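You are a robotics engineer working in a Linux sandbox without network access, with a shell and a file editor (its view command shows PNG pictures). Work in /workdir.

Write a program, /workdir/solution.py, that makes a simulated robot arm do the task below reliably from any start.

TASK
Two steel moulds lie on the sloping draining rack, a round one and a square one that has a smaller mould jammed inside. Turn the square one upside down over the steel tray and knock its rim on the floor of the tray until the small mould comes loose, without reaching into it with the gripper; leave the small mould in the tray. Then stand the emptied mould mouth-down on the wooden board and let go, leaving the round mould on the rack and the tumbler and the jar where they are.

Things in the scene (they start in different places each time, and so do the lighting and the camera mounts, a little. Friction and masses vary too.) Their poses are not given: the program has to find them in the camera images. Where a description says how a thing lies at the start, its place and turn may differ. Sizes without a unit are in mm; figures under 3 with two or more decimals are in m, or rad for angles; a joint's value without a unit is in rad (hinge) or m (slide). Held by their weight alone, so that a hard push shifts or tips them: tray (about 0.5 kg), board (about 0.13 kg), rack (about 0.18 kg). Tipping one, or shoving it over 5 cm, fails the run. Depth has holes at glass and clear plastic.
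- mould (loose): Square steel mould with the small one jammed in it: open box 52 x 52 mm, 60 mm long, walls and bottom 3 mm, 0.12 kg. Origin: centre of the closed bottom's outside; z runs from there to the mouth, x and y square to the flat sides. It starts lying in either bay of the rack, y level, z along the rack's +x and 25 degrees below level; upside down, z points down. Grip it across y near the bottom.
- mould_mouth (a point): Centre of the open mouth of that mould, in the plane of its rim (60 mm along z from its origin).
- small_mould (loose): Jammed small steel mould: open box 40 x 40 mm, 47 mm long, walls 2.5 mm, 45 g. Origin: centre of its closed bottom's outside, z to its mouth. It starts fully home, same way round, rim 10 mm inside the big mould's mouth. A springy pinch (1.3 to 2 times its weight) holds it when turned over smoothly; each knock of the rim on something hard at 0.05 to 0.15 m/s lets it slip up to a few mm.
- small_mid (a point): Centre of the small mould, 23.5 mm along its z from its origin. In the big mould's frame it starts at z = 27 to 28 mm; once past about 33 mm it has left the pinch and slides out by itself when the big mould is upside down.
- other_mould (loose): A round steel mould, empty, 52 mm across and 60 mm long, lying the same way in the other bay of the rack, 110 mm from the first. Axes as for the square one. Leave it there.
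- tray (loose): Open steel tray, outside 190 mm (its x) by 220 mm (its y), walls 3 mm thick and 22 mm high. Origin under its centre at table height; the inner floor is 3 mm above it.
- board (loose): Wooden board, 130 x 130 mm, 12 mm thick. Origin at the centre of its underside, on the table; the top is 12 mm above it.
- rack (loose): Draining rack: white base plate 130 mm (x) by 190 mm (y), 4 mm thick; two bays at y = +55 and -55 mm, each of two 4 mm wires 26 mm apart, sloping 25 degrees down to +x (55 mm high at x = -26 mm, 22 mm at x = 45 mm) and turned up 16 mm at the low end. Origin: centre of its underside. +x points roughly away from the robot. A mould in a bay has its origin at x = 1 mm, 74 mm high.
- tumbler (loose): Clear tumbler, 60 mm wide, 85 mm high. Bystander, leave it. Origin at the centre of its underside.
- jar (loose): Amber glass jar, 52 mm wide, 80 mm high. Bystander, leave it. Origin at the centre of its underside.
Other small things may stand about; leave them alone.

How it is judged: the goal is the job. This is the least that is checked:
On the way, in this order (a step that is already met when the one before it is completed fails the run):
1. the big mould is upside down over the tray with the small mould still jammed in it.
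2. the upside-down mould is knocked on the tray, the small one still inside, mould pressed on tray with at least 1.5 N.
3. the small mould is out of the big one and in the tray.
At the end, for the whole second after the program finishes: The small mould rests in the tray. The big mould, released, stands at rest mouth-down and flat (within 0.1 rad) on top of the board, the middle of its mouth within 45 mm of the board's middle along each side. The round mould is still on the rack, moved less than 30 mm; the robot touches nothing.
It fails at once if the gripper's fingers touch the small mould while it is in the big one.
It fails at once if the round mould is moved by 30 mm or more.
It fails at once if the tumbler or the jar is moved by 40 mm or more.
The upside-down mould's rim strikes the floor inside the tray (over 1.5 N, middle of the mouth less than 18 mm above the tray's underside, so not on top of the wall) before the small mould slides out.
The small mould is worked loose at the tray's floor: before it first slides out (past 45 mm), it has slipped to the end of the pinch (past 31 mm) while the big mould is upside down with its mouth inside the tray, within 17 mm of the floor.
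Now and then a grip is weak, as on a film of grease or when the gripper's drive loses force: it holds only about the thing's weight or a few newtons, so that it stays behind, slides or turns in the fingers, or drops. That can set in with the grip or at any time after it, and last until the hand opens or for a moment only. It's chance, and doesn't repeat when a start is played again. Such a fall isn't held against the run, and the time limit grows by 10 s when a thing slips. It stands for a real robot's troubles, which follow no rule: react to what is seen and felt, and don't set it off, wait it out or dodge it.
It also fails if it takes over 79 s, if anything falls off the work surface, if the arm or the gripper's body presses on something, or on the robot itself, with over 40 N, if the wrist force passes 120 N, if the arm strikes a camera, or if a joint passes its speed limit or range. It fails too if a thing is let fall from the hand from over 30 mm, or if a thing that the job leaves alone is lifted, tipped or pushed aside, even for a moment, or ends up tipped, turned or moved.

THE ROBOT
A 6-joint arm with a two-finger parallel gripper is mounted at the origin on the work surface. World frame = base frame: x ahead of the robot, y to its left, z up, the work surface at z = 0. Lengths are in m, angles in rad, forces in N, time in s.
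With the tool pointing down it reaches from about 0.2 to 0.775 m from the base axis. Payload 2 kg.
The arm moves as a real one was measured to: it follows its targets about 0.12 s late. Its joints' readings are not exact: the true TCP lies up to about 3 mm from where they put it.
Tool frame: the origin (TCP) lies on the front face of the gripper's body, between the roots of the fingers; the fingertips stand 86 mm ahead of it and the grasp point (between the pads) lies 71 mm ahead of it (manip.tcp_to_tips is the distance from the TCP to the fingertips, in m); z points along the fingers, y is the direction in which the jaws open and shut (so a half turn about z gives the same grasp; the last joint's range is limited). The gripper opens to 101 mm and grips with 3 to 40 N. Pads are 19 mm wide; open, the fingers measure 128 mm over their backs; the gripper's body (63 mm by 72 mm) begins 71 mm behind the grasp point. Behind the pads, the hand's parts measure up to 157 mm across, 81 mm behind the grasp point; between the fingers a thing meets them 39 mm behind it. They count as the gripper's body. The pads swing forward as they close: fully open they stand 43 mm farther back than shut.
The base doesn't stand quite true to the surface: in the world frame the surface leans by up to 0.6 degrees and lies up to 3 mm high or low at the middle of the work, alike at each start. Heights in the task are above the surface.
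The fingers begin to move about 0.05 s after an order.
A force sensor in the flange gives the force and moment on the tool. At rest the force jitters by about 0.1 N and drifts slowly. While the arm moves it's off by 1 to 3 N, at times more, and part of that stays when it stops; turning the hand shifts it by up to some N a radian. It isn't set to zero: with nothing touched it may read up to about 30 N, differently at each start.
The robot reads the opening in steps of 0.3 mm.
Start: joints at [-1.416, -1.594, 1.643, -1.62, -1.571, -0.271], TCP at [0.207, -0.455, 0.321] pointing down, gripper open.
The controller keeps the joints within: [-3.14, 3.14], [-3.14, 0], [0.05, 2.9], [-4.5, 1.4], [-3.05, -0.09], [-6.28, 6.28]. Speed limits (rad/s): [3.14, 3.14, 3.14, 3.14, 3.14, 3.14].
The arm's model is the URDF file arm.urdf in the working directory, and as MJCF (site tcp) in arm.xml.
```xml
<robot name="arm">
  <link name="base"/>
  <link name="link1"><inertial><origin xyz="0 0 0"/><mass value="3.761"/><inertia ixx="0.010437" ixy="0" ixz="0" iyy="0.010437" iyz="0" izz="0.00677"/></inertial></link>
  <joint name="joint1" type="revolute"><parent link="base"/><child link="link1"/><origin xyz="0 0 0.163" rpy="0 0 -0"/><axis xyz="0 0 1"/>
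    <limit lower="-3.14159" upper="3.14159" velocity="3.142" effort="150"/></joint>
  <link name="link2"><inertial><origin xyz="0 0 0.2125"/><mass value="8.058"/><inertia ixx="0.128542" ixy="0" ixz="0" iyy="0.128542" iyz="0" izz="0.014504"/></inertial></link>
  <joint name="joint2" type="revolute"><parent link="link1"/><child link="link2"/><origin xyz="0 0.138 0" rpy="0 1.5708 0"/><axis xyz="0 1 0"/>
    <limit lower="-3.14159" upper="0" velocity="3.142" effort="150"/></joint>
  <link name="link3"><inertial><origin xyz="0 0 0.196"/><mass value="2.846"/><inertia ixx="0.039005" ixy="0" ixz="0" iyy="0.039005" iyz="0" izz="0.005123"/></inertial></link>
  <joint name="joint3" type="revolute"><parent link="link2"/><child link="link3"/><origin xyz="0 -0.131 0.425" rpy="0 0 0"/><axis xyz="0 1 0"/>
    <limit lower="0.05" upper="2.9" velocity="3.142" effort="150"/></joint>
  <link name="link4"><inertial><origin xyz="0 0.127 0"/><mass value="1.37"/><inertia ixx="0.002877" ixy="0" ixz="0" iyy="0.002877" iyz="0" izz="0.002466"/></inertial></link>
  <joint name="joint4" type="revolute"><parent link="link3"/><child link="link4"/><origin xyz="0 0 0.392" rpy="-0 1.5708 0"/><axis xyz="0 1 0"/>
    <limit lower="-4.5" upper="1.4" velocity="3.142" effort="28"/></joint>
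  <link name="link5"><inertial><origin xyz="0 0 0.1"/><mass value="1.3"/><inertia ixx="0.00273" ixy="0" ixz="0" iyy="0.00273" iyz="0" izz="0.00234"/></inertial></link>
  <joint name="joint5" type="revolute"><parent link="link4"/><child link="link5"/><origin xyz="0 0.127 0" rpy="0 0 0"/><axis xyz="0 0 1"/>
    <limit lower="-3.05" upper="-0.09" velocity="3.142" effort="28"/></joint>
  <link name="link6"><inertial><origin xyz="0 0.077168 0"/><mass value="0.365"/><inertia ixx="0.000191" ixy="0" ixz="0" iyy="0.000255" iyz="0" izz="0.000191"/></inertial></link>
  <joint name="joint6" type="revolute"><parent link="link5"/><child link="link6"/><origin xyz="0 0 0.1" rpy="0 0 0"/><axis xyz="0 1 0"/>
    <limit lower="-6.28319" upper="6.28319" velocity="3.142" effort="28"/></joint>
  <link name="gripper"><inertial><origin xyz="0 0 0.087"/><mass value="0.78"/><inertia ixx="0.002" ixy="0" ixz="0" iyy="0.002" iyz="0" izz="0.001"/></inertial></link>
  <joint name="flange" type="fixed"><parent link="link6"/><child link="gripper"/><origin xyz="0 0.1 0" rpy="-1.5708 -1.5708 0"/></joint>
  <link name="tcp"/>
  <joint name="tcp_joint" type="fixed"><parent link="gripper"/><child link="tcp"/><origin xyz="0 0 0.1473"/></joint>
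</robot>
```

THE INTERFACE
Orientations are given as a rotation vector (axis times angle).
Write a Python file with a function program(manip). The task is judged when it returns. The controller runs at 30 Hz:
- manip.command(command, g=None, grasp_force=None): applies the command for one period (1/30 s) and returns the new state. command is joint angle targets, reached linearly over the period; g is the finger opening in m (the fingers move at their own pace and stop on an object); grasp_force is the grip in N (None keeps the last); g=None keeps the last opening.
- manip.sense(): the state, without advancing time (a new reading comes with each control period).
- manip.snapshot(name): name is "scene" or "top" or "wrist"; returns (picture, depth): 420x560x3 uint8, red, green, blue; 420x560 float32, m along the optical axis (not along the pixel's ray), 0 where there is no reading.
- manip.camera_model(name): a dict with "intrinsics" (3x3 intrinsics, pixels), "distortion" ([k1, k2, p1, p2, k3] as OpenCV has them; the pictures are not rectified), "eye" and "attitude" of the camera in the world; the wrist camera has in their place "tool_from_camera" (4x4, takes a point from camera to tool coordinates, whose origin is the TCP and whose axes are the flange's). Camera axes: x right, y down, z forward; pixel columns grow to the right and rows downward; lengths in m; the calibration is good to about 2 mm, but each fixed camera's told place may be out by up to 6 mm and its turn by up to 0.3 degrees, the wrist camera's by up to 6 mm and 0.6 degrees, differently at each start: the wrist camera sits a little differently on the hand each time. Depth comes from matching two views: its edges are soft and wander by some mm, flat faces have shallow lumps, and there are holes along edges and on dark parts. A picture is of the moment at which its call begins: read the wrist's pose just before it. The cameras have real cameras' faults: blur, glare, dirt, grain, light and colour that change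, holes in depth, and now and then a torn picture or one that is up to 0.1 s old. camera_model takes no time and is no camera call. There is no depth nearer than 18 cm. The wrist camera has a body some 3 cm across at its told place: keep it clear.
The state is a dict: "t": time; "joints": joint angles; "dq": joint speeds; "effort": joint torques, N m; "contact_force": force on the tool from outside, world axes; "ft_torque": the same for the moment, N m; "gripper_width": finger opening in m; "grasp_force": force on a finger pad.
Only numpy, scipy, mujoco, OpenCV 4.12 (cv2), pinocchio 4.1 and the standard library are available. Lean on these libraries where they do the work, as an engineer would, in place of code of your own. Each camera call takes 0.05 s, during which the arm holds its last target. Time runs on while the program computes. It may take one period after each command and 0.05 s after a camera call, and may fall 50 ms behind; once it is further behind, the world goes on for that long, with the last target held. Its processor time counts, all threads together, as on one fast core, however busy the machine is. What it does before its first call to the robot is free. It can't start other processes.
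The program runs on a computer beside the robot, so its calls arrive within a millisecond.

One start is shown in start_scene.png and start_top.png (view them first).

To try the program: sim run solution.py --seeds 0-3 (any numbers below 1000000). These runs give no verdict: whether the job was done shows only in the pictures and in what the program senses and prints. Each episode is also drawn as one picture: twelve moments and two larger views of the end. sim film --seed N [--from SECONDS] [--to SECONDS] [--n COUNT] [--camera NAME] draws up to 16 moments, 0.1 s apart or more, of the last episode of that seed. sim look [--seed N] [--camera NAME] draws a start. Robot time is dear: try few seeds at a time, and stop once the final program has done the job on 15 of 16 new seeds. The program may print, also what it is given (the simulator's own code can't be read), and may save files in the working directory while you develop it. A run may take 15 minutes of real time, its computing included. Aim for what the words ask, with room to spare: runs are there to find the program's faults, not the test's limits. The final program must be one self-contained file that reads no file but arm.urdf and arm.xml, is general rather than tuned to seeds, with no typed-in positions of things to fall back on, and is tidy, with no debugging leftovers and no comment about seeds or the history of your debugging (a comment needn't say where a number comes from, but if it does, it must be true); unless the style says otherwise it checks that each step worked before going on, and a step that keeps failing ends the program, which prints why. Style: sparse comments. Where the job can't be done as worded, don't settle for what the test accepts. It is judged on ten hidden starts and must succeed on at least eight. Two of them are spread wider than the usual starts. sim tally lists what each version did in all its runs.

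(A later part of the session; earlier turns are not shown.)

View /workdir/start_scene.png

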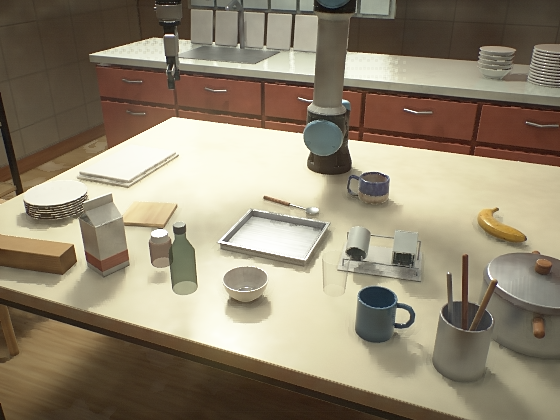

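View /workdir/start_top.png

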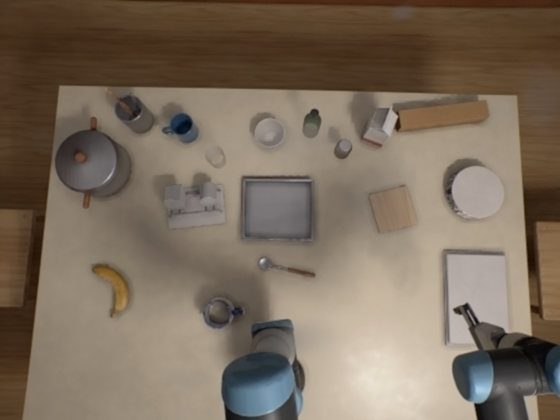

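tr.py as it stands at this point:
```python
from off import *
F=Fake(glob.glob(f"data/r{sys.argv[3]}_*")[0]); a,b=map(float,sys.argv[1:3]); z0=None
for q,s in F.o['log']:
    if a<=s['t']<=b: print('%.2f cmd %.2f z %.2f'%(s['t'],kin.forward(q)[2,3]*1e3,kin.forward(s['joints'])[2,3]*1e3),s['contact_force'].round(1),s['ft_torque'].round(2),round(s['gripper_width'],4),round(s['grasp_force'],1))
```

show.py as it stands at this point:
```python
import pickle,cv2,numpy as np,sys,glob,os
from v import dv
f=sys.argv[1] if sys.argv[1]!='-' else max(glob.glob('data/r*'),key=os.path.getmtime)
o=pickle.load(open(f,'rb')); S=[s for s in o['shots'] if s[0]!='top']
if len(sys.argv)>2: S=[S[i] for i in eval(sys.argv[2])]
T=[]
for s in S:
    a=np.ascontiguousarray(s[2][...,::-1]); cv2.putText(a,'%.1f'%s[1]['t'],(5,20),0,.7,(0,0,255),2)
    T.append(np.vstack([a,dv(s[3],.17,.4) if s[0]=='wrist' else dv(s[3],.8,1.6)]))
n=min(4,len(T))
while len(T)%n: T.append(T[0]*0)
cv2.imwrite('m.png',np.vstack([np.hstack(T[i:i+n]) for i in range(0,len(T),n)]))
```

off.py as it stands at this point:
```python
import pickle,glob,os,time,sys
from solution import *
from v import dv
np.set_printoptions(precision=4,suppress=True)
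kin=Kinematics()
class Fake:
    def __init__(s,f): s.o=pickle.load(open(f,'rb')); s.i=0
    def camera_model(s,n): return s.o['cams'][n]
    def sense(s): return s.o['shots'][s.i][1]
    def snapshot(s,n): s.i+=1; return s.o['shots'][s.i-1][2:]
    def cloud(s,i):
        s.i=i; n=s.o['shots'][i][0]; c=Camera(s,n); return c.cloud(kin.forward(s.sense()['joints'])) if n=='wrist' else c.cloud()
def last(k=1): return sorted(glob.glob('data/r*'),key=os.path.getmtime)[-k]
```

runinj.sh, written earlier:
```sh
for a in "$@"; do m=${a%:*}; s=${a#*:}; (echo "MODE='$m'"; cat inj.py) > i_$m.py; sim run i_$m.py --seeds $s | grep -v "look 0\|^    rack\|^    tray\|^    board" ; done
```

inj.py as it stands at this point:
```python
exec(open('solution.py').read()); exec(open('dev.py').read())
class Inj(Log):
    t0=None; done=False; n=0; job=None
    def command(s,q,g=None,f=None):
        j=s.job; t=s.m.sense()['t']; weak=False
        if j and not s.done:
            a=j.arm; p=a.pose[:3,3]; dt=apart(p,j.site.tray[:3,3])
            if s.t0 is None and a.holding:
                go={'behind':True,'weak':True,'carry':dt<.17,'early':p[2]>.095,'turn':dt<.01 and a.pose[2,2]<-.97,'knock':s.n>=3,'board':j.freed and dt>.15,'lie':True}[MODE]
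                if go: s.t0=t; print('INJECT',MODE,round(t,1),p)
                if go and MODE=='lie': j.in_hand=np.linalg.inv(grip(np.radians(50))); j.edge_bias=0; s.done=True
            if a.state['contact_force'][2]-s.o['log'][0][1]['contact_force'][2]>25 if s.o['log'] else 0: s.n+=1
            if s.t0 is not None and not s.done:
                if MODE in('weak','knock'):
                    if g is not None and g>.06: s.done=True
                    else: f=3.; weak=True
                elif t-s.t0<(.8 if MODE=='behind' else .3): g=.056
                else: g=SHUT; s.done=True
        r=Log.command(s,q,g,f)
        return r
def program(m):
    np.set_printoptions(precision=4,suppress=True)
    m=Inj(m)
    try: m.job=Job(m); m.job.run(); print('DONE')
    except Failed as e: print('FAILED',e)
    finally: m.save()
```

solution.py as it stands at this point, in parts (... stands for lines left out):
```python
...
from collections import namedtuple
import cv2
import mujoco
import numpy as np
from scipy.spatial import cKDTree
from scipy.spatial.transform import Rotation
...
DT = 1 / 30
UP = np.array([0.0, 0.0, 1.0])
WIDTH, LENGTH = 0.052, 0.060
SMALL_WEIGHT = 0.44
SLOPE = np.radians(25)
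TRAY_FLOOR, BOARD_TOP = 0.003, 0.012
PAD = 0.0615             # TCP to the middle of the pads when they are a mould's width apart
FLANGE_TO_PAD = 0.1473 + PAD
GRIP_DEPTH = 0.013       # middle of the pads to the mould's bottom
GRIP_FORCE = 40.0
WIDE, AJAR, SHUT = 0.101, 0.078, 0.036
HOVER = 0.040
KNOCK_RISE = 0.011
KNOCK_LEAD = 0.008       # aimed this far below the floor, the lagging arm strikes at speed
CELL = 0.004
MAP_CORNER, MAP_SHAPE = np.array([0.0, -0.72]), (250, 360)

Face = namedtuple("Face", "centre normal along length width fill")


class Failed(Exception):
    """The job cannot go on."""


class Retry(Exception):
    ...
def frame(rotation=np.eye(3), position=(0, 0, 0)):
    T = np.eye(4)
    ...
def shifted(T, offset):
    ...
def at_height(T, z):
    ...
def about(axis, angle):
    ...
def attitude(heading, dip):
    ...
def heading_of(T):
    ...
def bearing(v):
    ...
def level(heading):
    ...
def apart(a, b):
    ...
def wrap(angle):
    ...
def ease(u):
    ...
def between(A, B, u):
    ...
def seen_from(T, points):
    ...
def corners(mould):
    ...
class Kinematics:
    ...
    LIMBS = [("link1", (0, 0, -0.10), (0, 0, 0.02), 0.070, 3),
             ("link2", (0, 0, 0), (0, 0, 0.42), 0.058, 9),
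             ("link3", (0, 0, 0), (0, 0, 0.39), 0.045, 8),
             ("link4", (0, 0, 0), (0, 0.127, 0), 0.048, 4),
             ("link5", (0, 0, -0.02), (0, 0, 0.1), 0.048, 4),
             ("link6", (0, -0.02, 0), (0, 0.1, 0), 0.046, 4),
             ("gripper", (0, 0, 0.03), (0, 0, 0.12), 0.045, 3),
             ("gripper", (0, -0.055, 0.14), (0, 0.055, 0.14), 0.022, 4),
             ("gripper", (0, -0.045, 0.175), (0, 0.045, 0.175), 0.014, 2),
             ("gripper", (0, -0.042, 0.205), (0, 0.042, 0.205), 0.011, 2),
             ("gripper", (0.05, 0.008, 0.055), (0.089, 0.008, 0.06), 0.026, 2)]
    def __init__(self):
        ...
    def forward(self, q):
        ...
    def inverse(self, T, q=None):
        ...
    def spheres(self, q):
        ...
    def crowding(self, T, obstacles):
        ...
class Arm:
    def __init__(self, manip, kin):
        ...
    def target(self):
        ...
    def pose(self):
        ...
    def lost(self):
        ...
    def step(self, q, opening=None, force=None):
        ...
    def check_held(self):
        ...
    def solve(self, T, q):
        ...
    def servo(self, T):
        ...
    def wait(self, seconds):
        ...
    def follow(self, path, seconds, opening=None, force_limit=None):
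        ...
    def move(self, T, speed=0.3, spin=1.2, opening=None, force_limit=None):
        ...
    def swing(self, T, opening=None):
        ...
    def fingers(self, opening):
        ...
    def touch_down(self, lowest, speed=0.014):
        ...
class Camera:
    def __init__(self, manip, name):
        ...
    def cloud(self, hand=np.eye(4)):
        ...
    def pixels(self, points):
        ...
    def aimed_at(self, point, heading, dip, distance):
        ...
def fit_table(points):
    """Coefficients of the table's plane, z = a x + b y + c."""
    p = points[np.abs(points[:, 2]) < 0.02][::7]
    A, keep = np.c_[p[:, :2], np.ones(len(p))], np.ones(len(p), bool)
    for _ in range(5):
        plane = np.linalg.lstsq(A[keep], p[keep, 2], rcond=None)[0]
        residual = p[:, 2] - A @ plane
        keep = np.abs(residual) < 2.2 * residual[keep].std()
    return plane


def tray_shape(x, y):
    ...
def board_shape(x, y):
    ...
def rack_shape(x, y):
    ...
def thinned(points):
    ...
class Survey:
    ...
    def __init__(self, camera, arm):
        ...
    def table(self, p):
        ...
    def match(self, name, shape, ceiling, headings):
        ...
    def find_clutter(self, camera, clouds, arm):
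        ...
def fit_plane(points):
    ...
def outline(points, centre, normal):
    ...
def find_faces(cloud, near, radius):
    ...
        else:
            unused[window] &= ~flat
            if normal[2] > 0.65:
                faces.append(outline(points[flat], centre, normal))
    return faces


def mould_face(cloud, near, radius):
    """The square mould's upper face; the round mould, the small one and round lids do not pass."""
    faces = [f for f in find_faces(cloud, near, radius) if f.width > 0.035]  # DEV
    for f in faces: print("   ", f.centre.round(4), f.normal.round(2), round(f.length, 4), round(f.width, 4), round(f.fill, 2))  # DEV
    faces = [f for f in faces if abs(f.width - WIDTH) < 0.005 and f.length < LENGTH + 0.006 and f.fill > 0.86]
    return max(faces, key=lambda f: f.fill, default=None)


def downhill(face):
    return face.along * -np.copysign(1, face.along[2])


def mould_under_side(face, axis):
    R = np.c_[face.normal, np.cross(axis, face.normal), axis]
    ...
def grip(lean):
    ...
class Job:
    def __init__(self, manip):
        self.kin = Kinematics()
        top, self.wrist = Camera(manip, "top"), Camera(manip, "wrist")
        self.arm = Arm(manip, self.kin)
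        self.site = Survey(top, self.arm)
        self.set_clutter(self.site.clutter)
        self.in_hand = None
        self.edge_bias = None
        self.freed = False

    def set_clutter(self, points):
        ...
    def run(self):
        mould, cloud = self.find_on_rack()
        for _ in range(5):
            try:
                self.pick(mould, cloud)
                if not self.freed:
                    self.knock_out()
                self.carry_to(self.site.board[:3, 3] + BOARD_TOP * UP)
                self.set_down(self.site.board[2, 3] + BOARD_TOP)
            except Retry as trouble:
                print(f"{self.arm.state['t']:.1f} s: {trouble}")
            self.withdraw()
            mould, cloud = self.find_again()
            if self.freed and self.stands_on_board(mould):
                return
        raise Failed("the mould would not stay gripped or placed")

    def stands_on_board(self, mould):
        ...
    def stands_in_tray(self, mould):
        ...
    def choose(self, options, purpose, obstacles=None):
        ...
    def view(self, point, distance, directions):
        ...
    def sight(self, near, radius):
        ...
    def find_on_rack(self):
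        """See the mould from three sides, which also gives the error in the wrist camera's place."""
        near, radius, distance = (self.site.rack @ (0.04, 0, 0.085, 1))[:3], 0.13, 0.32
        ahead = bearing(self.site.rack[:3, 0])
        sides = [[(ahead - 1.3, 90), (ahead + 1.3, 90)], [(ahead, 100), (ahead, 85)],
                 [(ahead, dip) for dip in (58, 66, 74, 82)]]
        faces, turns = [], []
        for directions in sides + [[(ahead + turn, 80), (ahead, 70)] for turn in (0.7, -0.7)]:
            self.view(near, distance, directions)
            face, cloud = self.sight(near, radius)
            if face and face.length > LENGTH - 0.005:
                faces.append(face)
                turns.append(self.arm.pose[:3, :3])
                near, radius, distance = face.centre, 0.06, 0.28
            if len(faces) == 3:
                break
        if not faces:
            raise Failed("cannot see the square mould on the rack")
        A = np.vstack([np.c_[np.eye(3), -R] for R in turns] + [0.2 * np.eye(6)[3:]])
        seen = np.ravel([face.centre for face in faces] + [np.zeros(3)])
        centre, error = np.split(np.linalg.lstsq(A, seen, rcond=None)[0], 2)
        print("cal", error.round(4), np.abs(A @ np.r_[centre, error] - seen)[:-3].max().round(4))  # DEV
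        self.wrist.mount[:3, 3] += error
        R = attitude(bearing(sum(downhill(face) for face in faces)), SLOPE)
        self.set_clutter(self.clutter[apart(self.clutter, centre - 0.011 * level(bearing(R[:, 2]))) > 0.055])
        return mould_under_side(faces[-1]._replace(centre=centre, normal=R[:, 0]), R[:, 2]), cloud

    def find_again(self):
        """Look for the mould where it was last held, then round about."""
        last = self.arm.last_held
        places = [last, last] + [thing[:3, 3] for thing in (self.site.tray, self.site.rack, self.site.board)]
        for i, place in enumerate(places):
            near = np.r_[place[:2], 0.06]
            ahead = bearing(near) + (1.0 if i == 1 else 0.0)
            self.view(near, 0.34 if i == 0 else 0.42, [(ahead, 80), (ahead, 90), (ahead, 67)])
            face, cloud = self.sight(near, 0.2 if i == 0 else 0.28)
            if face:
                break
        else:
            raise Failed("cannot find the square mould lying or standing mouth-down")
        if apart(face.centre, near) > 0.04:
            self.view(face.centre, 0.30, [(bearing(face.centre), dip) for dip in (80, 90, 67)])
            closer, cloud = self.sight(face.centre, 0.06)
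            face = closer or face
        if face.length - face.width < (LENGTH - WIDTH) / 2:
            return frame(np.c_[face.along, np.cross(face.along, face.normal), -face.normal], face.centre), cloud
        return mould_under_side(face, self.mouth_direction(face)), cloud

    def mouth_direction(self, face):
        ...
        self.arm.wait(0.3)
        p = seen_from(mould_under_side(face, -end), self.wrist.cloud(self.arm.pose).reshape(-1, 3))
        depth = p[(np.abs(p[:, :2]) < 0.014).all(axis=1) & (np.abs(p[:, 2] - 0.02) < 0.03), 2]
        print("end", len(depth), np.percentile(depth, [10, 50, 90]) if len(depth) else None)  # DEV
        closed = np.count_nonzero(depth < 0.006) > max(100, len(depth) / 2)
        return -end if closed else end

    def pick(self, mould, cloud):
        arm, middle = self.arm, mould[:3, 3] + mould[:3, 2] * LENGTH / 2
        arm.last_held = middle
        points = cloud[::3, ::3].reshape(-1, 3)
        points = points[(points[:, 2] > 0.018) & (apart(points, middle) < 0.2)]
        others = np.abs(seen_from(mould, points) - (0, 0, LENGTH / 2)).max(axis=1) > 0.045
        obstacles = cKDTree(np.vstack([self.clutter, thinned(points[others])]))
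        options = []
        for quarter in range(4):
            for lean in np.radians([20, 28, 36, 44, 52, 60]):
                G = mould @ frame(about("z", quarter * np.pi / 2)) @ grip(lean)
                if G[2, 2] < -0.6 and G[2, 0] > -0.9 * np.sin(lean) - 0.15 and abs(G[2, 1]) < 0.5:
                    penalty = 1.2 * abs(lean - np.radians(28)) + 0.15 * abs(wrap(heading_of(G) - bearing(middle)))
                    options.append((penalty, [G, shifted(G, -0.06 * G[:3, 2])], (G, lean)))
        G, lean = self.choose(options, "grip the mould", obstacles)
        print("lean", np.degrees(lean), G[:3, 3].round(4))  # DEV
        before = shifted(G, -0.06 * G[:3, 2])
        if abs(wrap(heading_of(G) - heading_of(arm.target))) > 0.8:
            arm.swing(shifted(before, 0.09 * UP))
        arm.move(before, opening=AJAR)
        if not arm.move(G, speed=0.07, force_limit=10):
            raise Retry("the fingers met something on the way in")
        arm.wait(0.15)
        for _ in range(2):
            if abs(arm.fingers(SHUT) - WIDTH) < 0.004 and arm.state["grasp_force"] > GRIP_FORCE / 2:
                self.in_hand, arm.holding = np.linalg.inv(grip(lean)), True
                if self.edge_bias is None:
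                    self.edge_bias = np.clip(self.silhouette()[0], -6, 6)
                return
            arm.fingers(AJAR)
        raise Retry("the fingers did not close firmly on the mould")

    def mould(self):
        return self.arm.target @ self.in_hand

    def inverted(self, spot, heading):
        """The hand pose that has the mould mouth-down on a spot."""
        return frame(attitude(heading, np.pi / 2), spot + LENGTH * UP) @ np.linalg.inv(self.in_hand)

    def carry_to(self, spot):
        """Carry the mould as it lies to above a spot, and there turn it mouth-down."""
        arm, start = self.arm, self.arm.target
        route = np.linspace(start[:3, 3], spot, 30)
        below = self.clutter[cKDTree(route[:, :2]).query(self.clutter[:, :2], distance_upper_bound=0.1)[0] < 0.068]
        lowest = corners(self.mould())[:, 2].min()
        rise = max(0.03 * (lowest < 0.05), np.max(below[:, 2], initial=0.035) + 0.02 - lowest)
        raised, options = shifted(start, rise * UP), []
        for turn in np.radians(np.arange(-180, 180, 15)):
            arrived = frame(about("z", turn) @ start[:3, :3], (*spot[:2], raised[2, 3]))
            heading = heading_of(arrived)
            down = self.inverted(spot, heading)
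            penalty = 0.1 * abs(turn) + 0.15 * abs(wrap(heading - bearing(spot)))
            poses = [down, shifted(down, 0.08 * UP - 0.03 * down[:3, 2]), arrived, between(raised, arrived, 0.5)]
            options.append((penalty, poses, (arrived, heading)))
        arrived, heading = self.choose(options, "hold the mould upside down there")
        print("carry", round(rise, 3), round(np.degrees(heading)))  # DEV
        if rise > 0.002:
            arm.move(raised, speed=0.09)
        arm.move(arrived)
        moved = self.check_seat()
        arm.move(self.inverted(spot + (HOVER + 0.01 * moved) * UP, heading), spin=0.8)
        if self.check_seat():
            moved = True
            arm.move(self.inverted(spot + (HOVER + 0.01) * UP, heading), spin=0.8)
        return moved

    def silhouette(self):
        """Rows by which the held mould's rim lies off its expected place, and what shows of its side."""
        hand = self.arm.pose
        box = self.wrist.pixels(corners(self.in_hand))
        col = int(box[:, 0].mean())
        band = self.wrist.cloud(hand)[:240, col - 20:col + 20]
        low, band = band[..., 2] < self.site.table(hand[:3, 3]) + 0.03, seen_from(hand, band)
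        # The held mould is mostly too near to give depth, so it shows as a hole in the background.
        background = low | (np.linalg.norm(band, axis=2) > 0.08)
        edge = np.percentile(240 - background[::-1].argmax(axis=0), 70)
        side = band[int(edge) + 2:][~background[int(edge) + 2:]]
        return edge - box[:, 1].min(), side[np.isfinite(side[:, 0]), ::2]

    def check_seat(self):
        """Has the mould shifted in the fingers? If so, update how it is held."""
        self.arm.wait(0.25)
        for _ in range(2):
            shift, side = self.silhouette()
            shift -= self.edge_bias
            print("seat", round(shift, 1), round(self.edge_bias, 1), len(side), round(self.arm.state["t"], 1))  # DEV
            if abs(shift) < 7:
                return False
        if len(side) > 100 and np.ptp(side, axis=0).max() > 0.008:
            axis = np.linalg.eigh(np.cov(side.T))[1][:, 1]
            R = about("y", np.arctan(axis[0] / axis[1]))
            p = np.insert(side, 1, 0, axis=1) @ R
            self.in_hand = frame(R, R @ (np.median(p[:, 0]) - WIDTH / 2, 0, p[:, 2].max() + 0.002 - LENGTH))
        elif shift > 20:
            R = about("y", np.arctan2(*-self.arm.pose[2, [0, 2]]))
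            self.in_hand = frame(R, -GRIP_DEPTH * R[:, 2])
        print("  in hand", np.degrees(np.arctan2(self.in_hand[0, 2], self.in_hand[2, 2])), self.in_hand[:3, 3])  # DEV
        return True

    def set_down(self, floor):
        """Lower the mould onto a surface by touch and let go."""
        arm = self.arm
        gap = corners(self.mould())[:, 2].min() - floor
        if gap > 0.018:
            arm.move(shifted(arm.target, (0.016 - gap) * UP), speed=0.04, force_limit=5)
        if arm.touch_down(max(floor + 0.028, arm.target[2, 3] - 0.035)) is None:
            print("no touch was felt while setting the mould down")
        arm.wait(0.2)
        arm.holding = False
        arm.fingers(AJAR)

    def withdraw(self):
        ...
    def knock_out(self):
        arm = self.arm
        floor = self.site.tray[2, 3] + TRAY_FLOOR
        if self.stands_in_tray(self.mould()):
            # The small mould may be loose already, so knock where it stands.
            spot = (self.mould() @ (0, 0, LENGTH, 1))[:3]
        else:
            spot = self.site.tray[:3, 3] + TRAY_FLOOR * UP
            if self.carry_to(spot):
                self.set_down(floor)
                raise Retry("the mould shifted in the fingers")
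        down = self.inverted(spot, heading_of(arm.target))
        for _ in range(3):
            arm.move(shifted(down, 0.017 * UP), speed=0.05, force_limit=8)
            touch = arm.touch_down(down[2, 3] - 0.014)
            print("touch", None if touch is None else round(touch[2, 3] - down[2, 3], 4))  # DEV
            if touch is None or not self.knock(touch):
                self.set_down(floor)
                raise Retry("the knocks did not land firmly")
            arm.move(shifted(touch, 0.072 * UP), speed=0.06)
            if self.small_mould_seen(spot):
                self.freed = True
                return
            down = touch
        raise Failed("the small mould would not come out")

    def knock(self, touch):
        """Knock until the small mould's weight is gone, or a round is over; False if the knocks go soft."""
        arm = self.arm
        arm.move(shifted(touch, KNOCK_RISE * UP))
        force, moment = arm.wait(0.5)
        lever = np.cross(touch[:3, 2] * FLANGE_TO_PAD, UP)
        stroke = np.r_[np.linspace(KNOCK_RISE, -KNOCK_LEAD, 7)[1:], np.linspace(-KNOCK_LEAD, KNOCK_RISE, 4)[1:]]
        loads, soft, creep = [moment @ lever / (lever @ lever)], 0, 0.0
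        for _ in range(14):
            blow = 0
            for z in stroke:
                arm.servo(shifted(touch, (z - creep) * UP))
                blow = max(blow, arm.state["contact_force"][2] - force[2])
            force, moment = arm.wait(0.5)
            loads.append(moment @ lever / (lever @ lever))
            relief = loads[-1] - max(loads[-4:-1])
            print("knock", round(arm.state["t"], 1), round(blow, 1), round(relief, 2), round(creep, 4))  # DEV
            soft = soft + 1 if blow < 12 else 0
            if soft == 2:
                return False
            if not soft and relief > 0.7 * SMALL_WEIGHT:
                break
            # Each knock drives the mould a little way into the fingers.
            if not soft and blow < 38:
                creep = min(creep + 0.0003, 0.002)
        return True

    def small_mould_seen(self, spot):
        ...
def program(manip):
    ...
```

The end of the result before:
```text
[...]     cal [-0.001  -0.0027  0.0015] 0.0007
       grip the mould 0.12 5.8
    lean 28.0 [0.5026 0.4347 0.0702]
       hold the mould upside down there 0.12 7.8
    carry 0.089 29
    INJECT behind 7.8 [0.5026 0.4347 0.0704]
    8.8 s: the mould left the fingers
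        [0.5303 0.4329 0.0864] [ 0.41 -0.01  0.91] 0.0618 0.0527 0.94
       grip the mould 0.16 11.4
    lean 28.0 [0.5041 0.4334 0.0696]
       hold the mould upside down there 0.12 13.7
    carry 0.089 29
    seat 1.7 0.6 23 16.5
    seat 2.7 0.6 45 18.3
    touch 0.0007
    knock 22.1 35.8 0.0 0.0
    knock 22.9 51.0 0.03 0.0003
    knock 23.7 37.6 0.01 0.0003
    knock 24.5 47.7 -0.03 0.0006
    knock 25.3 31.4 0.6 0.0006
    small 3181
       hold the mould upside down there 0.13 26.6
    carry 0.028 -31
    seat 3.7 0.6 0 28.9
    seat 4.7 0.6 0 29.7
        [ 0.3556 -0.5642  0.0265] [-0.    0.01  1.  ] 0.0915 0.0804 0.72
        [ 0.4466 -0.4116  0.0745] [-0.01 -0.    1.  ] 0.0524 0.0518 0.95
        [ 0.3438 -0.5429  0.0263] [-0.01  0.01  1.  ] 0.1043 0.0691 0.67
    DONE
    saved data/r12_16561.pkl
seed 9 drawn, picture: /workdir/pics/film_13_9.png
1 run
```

```bash
cd /workdir; python tr.py 28.0 29.2 9; python show.py data/r10_* "[4,6,8,12]"; sim film --seed 7 --from 8.8 --to 10.3 --n 12
```

View /workdir/m.png

```text
28.00 cmd 58.36 z 64.23 [-6.8  6.8  1.8] [ 0.13 -0.74 -0.43] 0.0517 16.0
28.03 cmd 55.19 z 63.09 [-6.8  6.7  1.6] [ 0.12 -0.74 -0.43] 0.0517 16.0
28.07 cmd 52.03 z 61.17 [-7.1  7.   1.8] [ 0.11 -0.75 -0.43] 0.0517 16.0
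28.10 cmd 48.86 z 58.74 [-6.9  7.5  1.9] [ 0.11 -0.76 -0.43] 0.0517 16.0
28.13 cmd 45.70 z 55.94 [-7.2  7.3  1.6] [ 0.11 -0.77 -0.41] 0.0517 16.0
28.17 cmd 52.03 z 53.00 [-6.2  7.3  2.4] [ 0.04 -0.81 -0.38] 0.0517 16.2
28.20 cmd 58.36 z 51.30 [-4.3  8.2 25.7] [ 0.25  1.99 -0.59] 0.0514 31.2
28.23 cmd 64.69 z 52.16 [-7.   6.9 -1.7] [ 0.13 -1.02 -0.43] 0.0514 40.2
28.27 cmd 64.69 z 54.30 [-7.1  7.2 -0.9] [ 0.14 -0.89 -0.43] 0.0514 40.2
28.30 cmd 64.69 z 57.55 [-6.4  6.9  2.1] [ 0.12 -0.74 -0.43] 0.0514 40.1
28.33 cmd 64.69 z 60.42 [-6.   6.9  2.2] [ 0.12 -0.74 -0.43] 0.0514 40.1
28.37 cmd 64.69 z 62.33 [-6.1  7.1  2. ] [ 0.13 -0.76 -0.42] 0.0514 40.1
28.40 cmd 64.69 z 63.41 [-6.8  6.9  1.3] [ 0.14 -0.78 -0.42] 0.0514 40.1
28.43 cmd 64.69 z 63.99 [-6.9  7.   0.7] [ 0.15 -0.8  -0.43] 0.0514 40.1
28.47 cmd 64.69 z 64.27 [-6.9  6.9  0.7] [ 0.15 -0.81 -0.42] 0.0514 40.1
28.50 cmd 64.69 z 64.43 [-7.   6.9  0.4] [ 0.16 -0.82 -0.43] 0.0514 40.1
28.53 cmd 64.69 z 64.50 [-7.   6.8  0.5] [ 0.15 -0.82 -0.42] 0.0514 40.1
28.57 cmd 64.69 z 64.54 [-7.   7.   0.3] [ 0.15 -0.82 -0.42] 0.0514 40.1
28.60 cmd 64.69 z 64.57 [-6.8  6.9  0.3] [ 0.15 -0.82 -0.42] 0.0514 40.1
28.63 cmd 64.69 z 64.58 [-6.8  6.7  0.4] [ 0.14 -0.83 -0.42] 0.0514 40.1
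28.67 cmd 64.69 z 64.58 [-6.7  6.7  0.4] [ 0.15 -0.82 -0.42] 0.0514 40.1
28.70 cmd 64.69 z 64.59 [-7.   6.6  0.1] [ 0.15 -0.83 -0.42] 0.0514 40.1
28.73 cmd 64.69 z 64.60 [-7.   6.6  0.1] [ 0.15 -0.83 -0.42] 0.0514 40.1
28.77 cmd 61.23 z 64.58 [-7.1  6.9  0.6] [ 0.15 -0.8  -0.42] 0.0514 40.1
28.80 cmd 58.06 z 64.20 [-6.9  6.8  1.3] [ 0.14 -0.75 -0.42] 0.0514 40.1
28.83 cmd 54.89 z 62.98 [-6.9  6.6  1.1] [ 0.13 -0.74 -0.42] 0.0514 40.1
28.87 cmd 51.73 z 61.01 [-6.8  7.   1.6] [ 0.12 -0.75 -0.43] 0.0514 40.1
28.90 cmd 48.56 z 58.49 [-7.2  7.   1.5] [ 0.11 -0.76 -0.43] 0.0514 40.1
28.93 cmd 45.40 z 55.65 [-7.6  7.7  0.8] [ 0.13 -0.78 -0.44] 0.0514 40.1
28.97 cmd 51.73 z 52.74 [-6.9  7.2  0.5] [ 0.12 -0.89 -0.41] 0.0514 40.1
29.00 cmd 58.06 z 51.23 [-9.8  7.7 10.8] [ 0.37  0.96 -0.59] 0.0514 40.7
29.03 cmd 64.39 z 52.02 [-7.2  6.3 -1. ] [ 0.1  -0.93 -0.4 ] 0.0514 40.1
29.07 cmd 64.39 z 54.11 [-7.3  7.2 -1.9] [ 0.15 -0.91 -0.42] 0.0514 40.2
29.10 cmd 64.39 z 57.30 [-7.1  6.7  0.7] [ 0.12 -0.75 -0.42] 0.0514 40.1
29.13 cmd 64.39 z 60.14 [-7.2  6.5  1.7] [ 0.12 -0.73 -0.41] 0.0514 40.1
29.17 cmd 64.39 z 62.03 [-6.9  6.7  1.4] [ 0.13 -0.75 -0.42] 0.0514 40.1
29.20 cmd 64.39 z 63.11 [-7.1  6.9  1.1] [ 0.13 -0.77 -0.43] 0.0514 40.1
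picture: /workdir/pics/part_0_7.png
```

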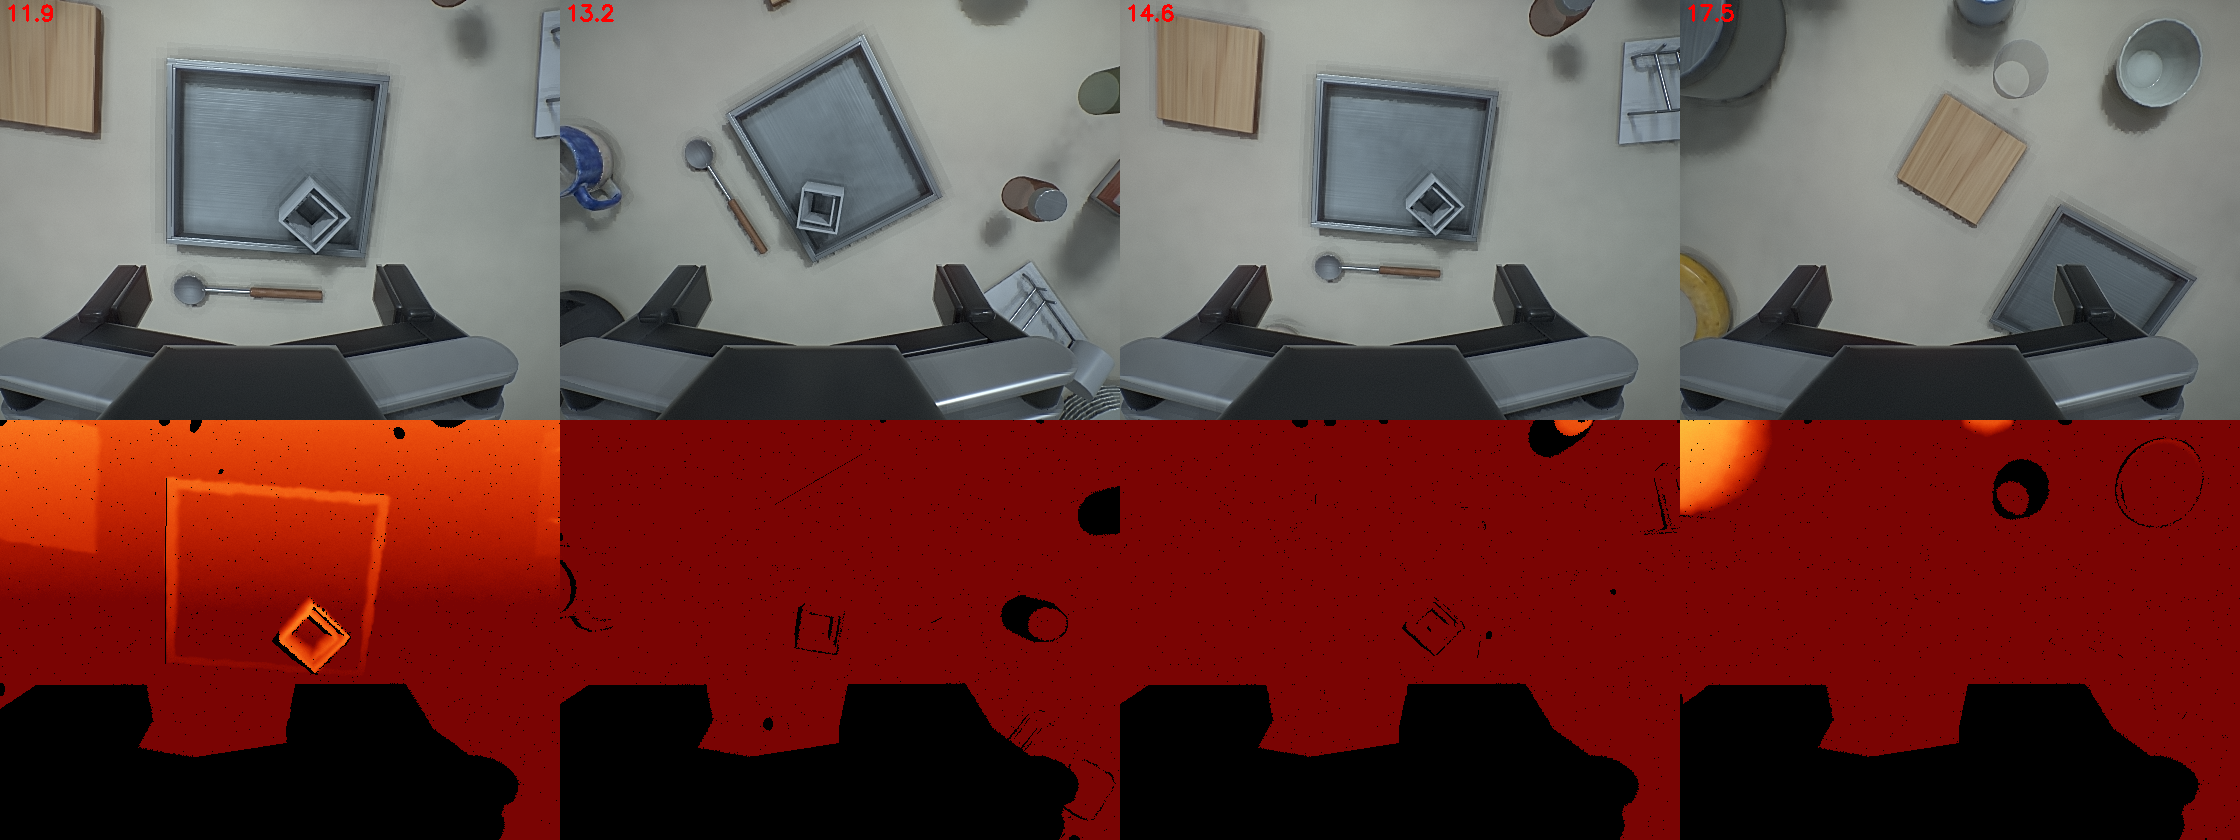

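```bash
cd /workdir; python tr.py 23.5 28.3 9 | awk 'NR%5==0'; python - <<'E'
from off import *
for f in sorted(glob.glob('data/r*'),key=os.path.getmtime)[2:]:
    L=Fake(f).o['log']; print(f,[round(s['grasp_force']) for q,s in L[200::20]])
E
```

```text
23.63 cmd 106.72 z 109.06 [-6.3  6.5  2. ] [ 0.08 -0.71 -0.41] 0.0781 0.0
23.80 cmd 105.15 z 106.40 [-7.1  7.   2.6] [ 0.1  -0.64 -0.43] 0.0781 0.0
23.97 cmd 94.27 z 102.04 [-6.5  6.6  2.6] [ 0.1  -0.65 -0.42] 0.0781 0.0
24.13 cmd 75.87 z 88.26 [-6.7  6.7  2.8] [ 0.1  -0.63 -0.42] 0.0781 0.0
24.30 cmd 59.92 z 70.28 [-6.6  6.6  2.2] [ 0.11 -0.65 -0.42] 0.0781 0.0
24.47 cmd 53.96 z 57.62 [-7.5  6.7  1.7] [ 0.09 -0.63 -0.42] 0.0781 0.0
24.63 cmd 53.82 z 54.14 [-7.   7.1  2.1] [ 0.1  -0.64 -0.42] 0.0781 0.0
24.80 cmd 53.82 z 53.84 [-7.2  6.7  2.1] [ 0.1  -0.65 -0.42] 0.0687 0.0
24.97 cmd 53.82 z 54.14 [-6.2  6.7  1.7] [ 0.11 -0.84 -0.42] 0.0514 40.8
25.13 cmd 54.75 z 54.07 [-6.6  6.7  3.6] [-0.04 -0.55 -0.39] 0.0514 41.1
25.30 cmd 67.72 z 58.80 [-7.   6.8  0.9] [ 0.12 -0.83 -0.43] 0.0517 16.3
25.47 cmd 70.82 z 69.13 [-6.7  6.9  1.6] [ 0.13 -0.77 -0.42] 0.0517 16.2
25.63 cmd 70.82 z 70.65 [-6.9  7.2  0.5] [ 0.14 -0.81 -0.43] 0.0517 16.2
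25.80 cmd 70.35 z 70.70 [-7.   7.3  0.6] [ 0.14 -0.82 -0.43] 0.0517 16.2
25.97 cmd 68.02 z 69.44 [-7.1  6.7  0.9] [ 0.13 -0.8  -0.43] 0.0517 16.2
26.13 cmd 65.68 z 67.17 [-7.2  6.9  1. ] [ 0.13 -0.81 -0.43] 0.0517 16.2
26.30 cmd 63.35 z 64.83 [-7.1  6.8  1.1] [ 0.13 -0.8  -0.42] 0.0517 16.2
26.47 cmd 61.02 z 62.52 [-6.9  7.   1.2] [ 0.12 -0.79 -0.44] 0.0517 16.2
26.63 cmd 58.68 z 60.17 [-7.   7.2  1.6] [ 0.12 -0.79 -0.43] 0.0517 16.2
26.80 cmd 56.35 z 57.85 [-6.7  6.8  1.4] [ 0.12 -0.79 -0.42] 0.0517 16.2
26.97 cmd 54.02 z 55.49 [-6.9  6.9  1.2] [ 0.11 -0.79 -0.43] 0.0517 16.2
27.13 cmd 53.69 z 53.35 [-6.6  6.4  4. ] [ 0.06 -0.46 -0.41] 0.0517 16.3
27.30 cmd 60.33 z 54.78 [-7.   6.7  1.1] [ 0.11 -0.83 -0.41] 0.0517 16.0
27.47 cmd 64.69 z 62.54 [-7.1  6.9  1.3] [ 0.13 -0.77 -0.43] 0.0517 16.0
27.63 cmd 64.69 z 64.50 [-6.8  7.1  1. ] [ 0.14 -0.81 -0.43] 0.0517 16.0
27.80 cmd 64.69 z 64.59 [-6.9  7.1  1. ] [ 0.13 -0.81 -0.43] 0.0517 16.0
27.97 cmd 61.53 z 64.59 [-7.1  7.1  1. ] [ 0.13 -0.78 -0.43] 0.0517 16.0
28.13 cmd 45.70 z 55.94 [-7.2  7.3  1.6] [ 0.11 -0.77 -0.41] 0.0517 16.0
28.30 cmd 64.69 z 57.55 [-6.4  6.9  2.1] [ 0.12 -0.74 -0.43] 0.0514 40.1
data/r3_4923.pkl [40, 52, 52, 52, 51, 51, 51, 52, 52, 52, 52, 52, 52, 52, 52, 52, 52, 52, 52, 52, 52, 52, 52, 53, 0, 0, 0, 0]
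data/r4_4922.pkl [40, 40, 40, 40, 40, 40, 40, 40, 40, 40, 40, 41, 41, 41, 41, 41, 41, 41, 41, 41, 41, 41, 41, 41, 41, 41, 41, 41, 41, 41, 41, 41, 41, 41, 41, 41, 41, 41, 42, 0]
data/r5_7221.pkl [4, 40, 40, 40, 40, 40, 40, 40, 40, 41, 40, 40, 40, 41, 41, 41, 41, 41, 41, 41, 41, 41, 41, 41, 41, 41, 41, 41, 41, 41, 42, 0, 0, 0, 0]
data/r6_7218.pkl [40, 40, 40, 40, 40, 40, 40, 40, 40, 40, 40, 41, 41, 41, 41, 41, 41, 41, 41, 41, 41, 41, 41, 41, 41, 41, 41, 41, 41, 41, 0, 0, 0, 0]
data/r7_7220.pkl [40, 40, 40, 40, 40, 40, 40, 40, 40, 40, 40, 41, 41, 41, 41, 41, 41, 41, 41, 41, 41, 41, 41, 41, 41, 41, 41, 41, 41, 42, 0, 0, 0, 0]
data/r8_7223.pkl [40, 40, 40, 40, 40, 40, 40, 40, 40, 40, 41, 0, 0, 0, 0, 0, 0, 41, 40, 40, 40, 40, 40, 45, 41, 41, 41, 41, 41, 44, 41, 41, 41, 41, 41, 44, 41, 41, 41, 41, 41, 41, 41, 41, 41, 41, 41, 41, 41, 41, 0, 0, 0, 0, 0, 0, 0, 0, 0, 0, 0, 0, 40, 40, 40, 40, 40, 40, 40, 40, 41, 0, 0, 0, 0]
data/r9_12556.pkl [39, 40, 40, 40, 40, 40, 40, 40, 40, 40, 40, 41, 5, 5, 5, 5, 5, 5, 0, 0, 0, 0, 0, 0, 0, 0, 17, 16, 16, 16, 16, 40, 40, 40, 40, 40, 40, 0, 0, 0, 0, 0, 0, 0, 41, 41, 41, 41, 41, 41, 44, 41, 41, 41, 42, 42, 45, 42, 42, 42, 42, 42, 45, 42, 42, 42, 42, 42, 42, 42, 42, 42, 42, 42, 42, 0, 0, 0, 0, 0]
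data/r10_13879.pkl [40, 40, 0, 0, 0, 0, 0, 0, 0, 0, 0, 0, 0, 0]
data/r11_15351.pkl [39, 40, 40, 40, 40, 0, 0, 0, 0, 0, 0, 0, 0, 40, 40, 40, 40, 40, 40, 40, 40, 40, 40, 40, 41, 41, 41, 41, 41, 41, 41, 41, 41, 41, 41, 41, 41, 41, 41, 41, 41, 41, 41, 0, 0, 0, 0, 0]
data/r12_16561.pkl [39, 0, 0, 0, 0, 0, 0, 0, 0, 39, 40, 40, 40, 40, 40, 40, 40, 40, 40, 41, 40, 41, 41, 41, 41, 41, 41, 41, 41, 41, 41, 41, 41, 41, 41, 41, 42, 0, 0, 0, 0]
```

```bash
cd /workdir; python - <<'E'
s=open('solution.py').read()
def rep(a,b):
    global s
    assert s.count(a)==1,a
    s=s.replace(a,b)
rep('Face = namedtuple("Face", "centre normal along length width fill")','Face = namedtuple("Face", "centre normal along length width fill hollow", defaults=[False])')
a=s.index("def mould_face"); b=s.index("def downhill")
s=s[:a]+'''def find_rims(cloud, near, radius):
    """Outlines of hollow things that stand about as tall as a mould."""
    mask = (cloud[..., 2] > 0.045) & (apart(cloud, near) < radius)
    count, labels = cv2.connectedComponents(cv2.morphologyEx(np.uint8(mask), cv2.MORPH_CLOSE, np.ones((5, 5))))
    rims = []
    for label in range(1, count):
        points = cloud[mask & (labels == label)]
        if len(points) < 300 or (top := np.percentile(points[:, 2], 85)) > 0.085:
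            continue
        points = points[points[:, 2] > top - 0.006]
        rim = outline(points, np.r_[points[0, :2], top], UP)
        if rim.length < WIDTH + 0.008 and np.mean(apart(points, rim.centre) < 0.012) < 0.02:
            rims.append(rim._replace(hollow=True))
    return rims


def mould_face(cloud, near, radius):
    """The square mould's upper face or rim; the round mould, the small one and round lids do not pass."""
    for finder in (find_faces, find_rims):
        faces = finder(cloud, near, radius)
        for f in faces: f.width > .04 and f.width < .07 and print("   ", f.centre.round(4), f.normal.round(2), round(f.length, 4), round(f.width, 4), round(f.fill, 2), f.hollow)  # DEV
        faces = [f for f in faces if abs(f.width - WIDTH) < 0.0055 and f.length < LENGTH + 0.006 and f.fill > 0.86]
        if faces:
            return max(faces, key=lambda f: f.fill)
    return None


'''+s[b:]
rep('''        if face.length - face.width < (LENGTH - WIDTH) / 2:
''','''        if face.hollow:
            return frame(np.c_[face.along, np.cross(UP, face.along), UP], face.centre - LENGTH * UP), cloud
        if face.length - face.width < (LENGTH - WIDTH) / 2:
''')
rep('"cannot find the square mould lying or standing mouth-down"','"cannot find the square mould any more"')
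rep("if face and face.length > LENGTH - 0.005:","if face and not face.hollow and face.length > LENGTH - 0.005:")
a=s.index("        for _ in range(5):\n            try"); b=s.index("            except Retry")
s=s[:a]+'''        for _ in range(6):
            try:
                if mould[2, 2] > 0.7:
                    self.lay_down(mould, cloud)
                else:
                    self.pick(mould, cloud, EASY_LEAN)
                    if not self.freed:
                        self.knock_out()
                    self.carry_to(self.board_top)
                    self.set_down(self.board_top[2])
'''+s[b:]
rep("HOVER = 0.040\n","EASY_LEAN, STEEP_LEAN = np.radians([28, 44])\nHOVER = 0.040\n")
rep('''        self.set_clutter(self.site.clutter)
''','''        self.set_clutter(self.site.clutter)
        self.tray_floor = self.site.tray[:3, 3] + TRAY_FLOOR * UP
        self.board_top = self.site.board[:3, 3] + BOARD_TOP * UP
''')
rep("def pick(self, mould, cloud):\n","def pick(self, mould, cloud, best_lean):\n")
rep("1.2 * abs(lean - np.radians(28))","1.2 * abs(lean - best_lean)")
rep("for lean in np.radians([20, 28, 36, 44, 52, 60]):","for lean in best_lean + np.radians([-8, 0, 8, 16, 24, 32]):")
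a=s.index("    def inverted"); b=s.index("        route = np.linspace")
s=s[:a]+'''    def resting(self, spot, heading, dip=np.pi / 2):
        """The hand pose that rests the held mould on a spot, mouth-down unless a dip is given."""
        mould = frame(attitude(heading, dip))
        box = corners(mould)
        return shifted(mould, spot - np.r_[box[:, :2].mean(axis=0), box[:, 2].min()]) @ np.linalg.inv(self.in_hand)

    def lay_down(self, mould, cloud):
        """A mould that has landed mouth-up takes two turns: this one lays it on its side."""
        end_for_end = mould @ frame(about("y", np.pi), (0, 0, LENGTH))
        spot = self.board_top if self.freed else self.tray_floor
        self.pick(end_for_end, cloud, STEEP_LEAN)
        self.carry_to(spot, dip=0.0)
        self.set_down(spot[2])

    def carry_to(self, spot, dip=np.pi / 2):
        """Carry the mould as it lies to above a spot and turn it there; True if it shifted in the fingers."""
        arm, start = self.arm, self.arm.target
'''+s[b:]
rep("down = self.inverted(spot, heading)\n","down = self.resting(spot, heading, dip)\n")
rep('''            options.append((penalty, poses, (arrived, heading)))''','''            if dip == 0:
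                poses.append(frame(attitude(heading + np.pi, STEEP_LEAN), down[:3, 3]))
            options.append((penalty, poses, (arrived, heading)))''')
rep('"hold the mould upside down there"','"turn the mould there"')
rep("self.inverted(spot + (HOVER + 0.01 * moved) * UP, heading)","self.resting(spot + (HOVER + 0.01 * moved) * UP, heading, dip)")
rep("self.inverted(spot + (HOVER + 0.01) * UP, heading)","self.resting(spot + (HOVER + 0.01) * UP, heading, dip)")
rep("self.inverted(spot, heading_of","self.resting(spot, heading_of")
rep("arm.move(arrived)","arm.move(arrived, speed=0.24)")
rep("floor + 0.028","floor + 0.023")
rep("        floor = self.site.tray[2, 3] + TRAY_FLOOR\n","        floor = self.tray_floor[2]\n")
rep("spot = self.site.tray[:3, 3] + TRAY_FLOOR * UP\n            if","spot = self.tray_floor\n            if")
rep("if blow < 12 else","if blow < 7 else")
rep("creep = min(creep + 0.0003, 0.002)","creep = min(creep + 0.0002 + 0.00004 * (38 - blow), 0.003)")
rep("side = band[int(edge) + 2:][~background[int(edge) + 2:]]","side = band[int(edge) + 4:][~background[int(edge) + 4:]]")
rep("np.ptp(side, axis=0).max() > 0.008","np.ptp(side, axis=0).max() > 0.010")
rep("p[:, 2].max() + 0.002 - LENGTH","p[:, 2].max() + 0.003 - LENGTH")
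open('solution.py','w').write(s)
s=open('inj.py').read()
s=s.replace("if go and MODE=='lie': j.in_hand=np.linalg.inv(grip(np.radians(50))); j.edge_bias=0; s.done=True","if go and MODE=='lie': j.in_hand=np.linalg.inv(grip(np.radians(50))); j.edge_bias=0; s.done=True")
s=s.replace("def program(m):","if MODE=='lie': EASY_LEAN=np.radians(12)\ndef program(m):")
open('inj.py','w').write(s)
E
cat > gap.py <<'E'
exec(open('solution.py').read())
def knock(self,touch):
    a=self.arm; a.step(a.q,None,3.); f0=a.wait(.6)[0,2]
    for z in np.arange(0,.022,.0003):
        a.servo(shifted(touch,-z*UP)); f=a.state['contact_force'][2]-f0
        print(round((touch[2,3]-a.pose[2,3])*1e3,1),round(f,1),end=' | ')
        if f>25: break
    a.servo(touch); raise Failed('end')
Job.knock=knock
E
sim run gap.py --seeds 3 | tail -4
python - <<'E'
from off import *
F=Fake(glob.glob('data/r10_*')[0])
for i in (7,8,9,10,11,12): print(i,mould_face(F.cloud(i),(.5,-.1),.25) is not None)
E
bash runinj.sh carry:7 lie:10
```

```text
    touch -0.0043
    0.1 -0.0 | 0.1 0.1 | 0.1 0.1 | 0.3 0.1 | 0.4 6.4 | 0.4 7.7 | 0.6 7.3 | 0.8 7.5 | 1.1 7.6 | 1.4 7.5 | 1.7 7.6 | 2.0 7.3 | 2.2 7.5 | 2.6 7.4 | 2.9 7.6 | 3.2 7.6 | 3.5 7.7 | 3.8 7.7 | 4.1 7.9 | 4.4 7.7 | 4.7 7.5 | 5.0 7.8 | 5.3 7.7 | 5.6 7.7 | 5.9 7.4 | 6.2 7.4 | 6.5 7.3 | 6.8 7.4 | 7.1 7.1 | 7.4 7.5 | 7.6 7.8 | 8.0 7.6 | 8.3 7.5 | 8.6 7.4 | 8.9 7.5 | 9.2 7.7 | 9.5 7.6 | 9.8 7.5 | 10.1 7.5 | 10.4 7.6 | 10.7 7.7 | 11.0 7.6 | 11.3 7.6 | 11.6 7.0 | 11.9 7.4 | 12.2 8.3 | 12.4 8.9 | 12.7 10.3 | 13.0 12.0 | 13.2 13.7 | 13.4 15.3 | 13.6 14.9 | 13.9 14.8 | 14.2 14.7 | 14.5 15.0 | 14.7 14.9 | 15.0 14.8 | 15.3 15.5 | 15.6 15.8 | 15.9 15.6 | 16.2 15.5 | 16.5 15.5 | 16.8 15.7 | 17.1 16.0 | 17.4 16.6 | 17.7 16.6 | 18.0 16.8 | 18.2 16.5 | 18.5 16.6 | 18.8 18.0 | 19.1 17.7 | 19.4 18.3 | 19.7 17.8 | 20.0 18.2 | Stopped: end.
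seed 3 drawn, picture: /workdir/pics/film_14_3.png
1 run
    [ 0.4368 -0.0402  0.0656] [0. 0. 1.] 0.0568 0.0557 0.94 True
7 True
    [ 0.4366 -0.0402  0.0655] [0. 0. 1.] 0.0582 0.0555 0.93 True
8 True
    [ 0.436  -0.0428  0.0649] [0. 0. 1.] 0.057 0.0544 0.96 True
9 True
    [ 0.437  -0.0429  0.0654] [0. 0. 1.] 0.0567 0.0548 0.96 True
10 True
    [ 0.4357 -0.0397  0.0644] [0. 0. 1.] 0.0563 0.0553 0.95 True
11 True
    [ 0.4356 -0.0399  0.0642] [0. 0. 1.] 0.0559 0.0547 0.96 True
12 True
seed 7: ran (41.62 s, 0.45 s of it while the program computed)
  peaks (forces smoothed over 0.04 s; joint_speed as a share of its limit): {'wrist_N': 32.85, 'joint_speed': 0.67}
  printed:
        [ 0.6186 -0.3287  0.0911] [0.41 0.01 0.91] 0.059 0.0508 0.97 False
        [ 0.6184 -0.3283  0.09  ] [0.42 0.03 0.91] 0.06 0.0515 0.97 False
        [ 0.6169 -0.3292  0.0884] [0.42 0.04 0.91] 0.0603 0.0516 0.97 False
    cal [0.0008 0.0004 0.0023] 0.001
       grip the mould 0.1 5.0
    lean 28.0 [ 0.5923 -0.3313  0.0714]
       turn the mould there 0.01 7.0
    carry 0.03 4
    INJECT carry 8.2 [ 0.5417 -0.164   0.1015]
    8.8 s: the mould left the fingers
        [ 0.5423 -0.0407  0.0572] [ 0. -0.  1.] 0.0606 0.0527 0.95 False
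        [ 0.5426 -0.0407  0.0573] [ 0.01 -0.    1.  ] 0.061 0.052 0.95 False
       see the mould's end 0.02 12.4
    end 94 [-0.0097 -0.0072  0.0249]
       grip the mould 0.48 14.0
    lean 44.0 [ 0.5259 -0.0368  0.0363]
       turn the mould there 0.03 18.6
    carry 0.05 -13
    seat -2.5 -1.3 0 19.9
    seat -2.5 -1.3 0 23.7
    touch 0.0036
    knock 27.2 40.8 -0.05 0.0
    knock 28.0 38.3 -0.06 0.0
    knock 28.8 34.9 -0.0 0.0
    knock 29.6 37.4 -0.04 0.0003
    knock 30.4 36.6 0.07 0.0006
    knock 31.2 38.2 0.54 0.0008
    small 3366
       turn the mould there 0.3 32.8
    carry 0.0 77
    seat -0.5 -1.3 0 34.5
    seat -0.5 -1.3 0 35.1
        [0.6059 0.251  0.0746] [0.01 0.   1.  ] 0.0525 0.0514 0.93 False
    DONE
    saved data/r13_19356.pkl
seed 7 drawn, picture: /workdir/pics/film_15_7.png
1 run
seed 10: ran (38.33 s, 0.68 s of it while the program computed)
  peaks (forces smoothed over 0.04 s; joint_speed as a share of its limit): {'wrist_N': 33.25, 'joint_speed': 0.67}
  printed:
        [ 0.6015 -0.1199  0.0858] [0.39 0.12 0.91] 0.0586 0.0519 0.96 False
        [ 0.5951 -0.1231  0.0863] [0.4  0.14 0.91] 0.0592 0.0511 0.98 False
        [ 0.598  -0.1221  0.0827] [0.39 0.14 0.91] 0.0627 0.0505 0.95 False
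    cal [ 0.004   0.0038 -0.0027] 0.0009
       grip the mould 0.12 5.1
    lean 12.000000000000002 [ 0.5762 -0.1342  0.0716]
       turn the mould there 0.03 7.2
    carry 0.03 5
    INJECT lie 7.2 [ 0.5763 -0.1343  0.0718]
    seat 13.6 0 815 8.8
    seat 13.6 0 804 8.8
      in hand 11.682118275731478 [-0.0042  0.     -0.0136]
    seat -1.7 0 827 11.3
    14.6 s: the mould shifted in the fingers
        [0.6351 0.0529 0.0665] [ 0.   -0.01  1.  ] 0.0516 0.0496 0.96 False
       grip the mould 0.0 16.9
    lean 12.000000000000002 [0.635  0.053  0.0535]
    touch 0.0004
    knock 22.7 43.8 0.19 0.0
    knock 23.5 60.4 -0.27 0.0
    knock 24.3 40.8 -0.15 0.0
    knock 25.1 41.0 -0.12 0.0
    knock 25.9 41.7 0.02 0.0
    knock 26.7 40.1 0.03 0.0
    knock 27.5 38.5 0.8 0.0
    small 1354
       turn the mould there 0.05 28.8
    carry 0.029 20
    seat -1.4 0 719 30.6
    seat -0.4 0 678 31.3
        [0.5793 0.3004 0.0748] [ 0.   -0.01  1.  ] 0.0531 0.0518 0.94 False
    DONE
    saved data/r14_20694.pkl
seed 10 drawn, picture: /workdir/pics/film_16_10.png
1 run
```

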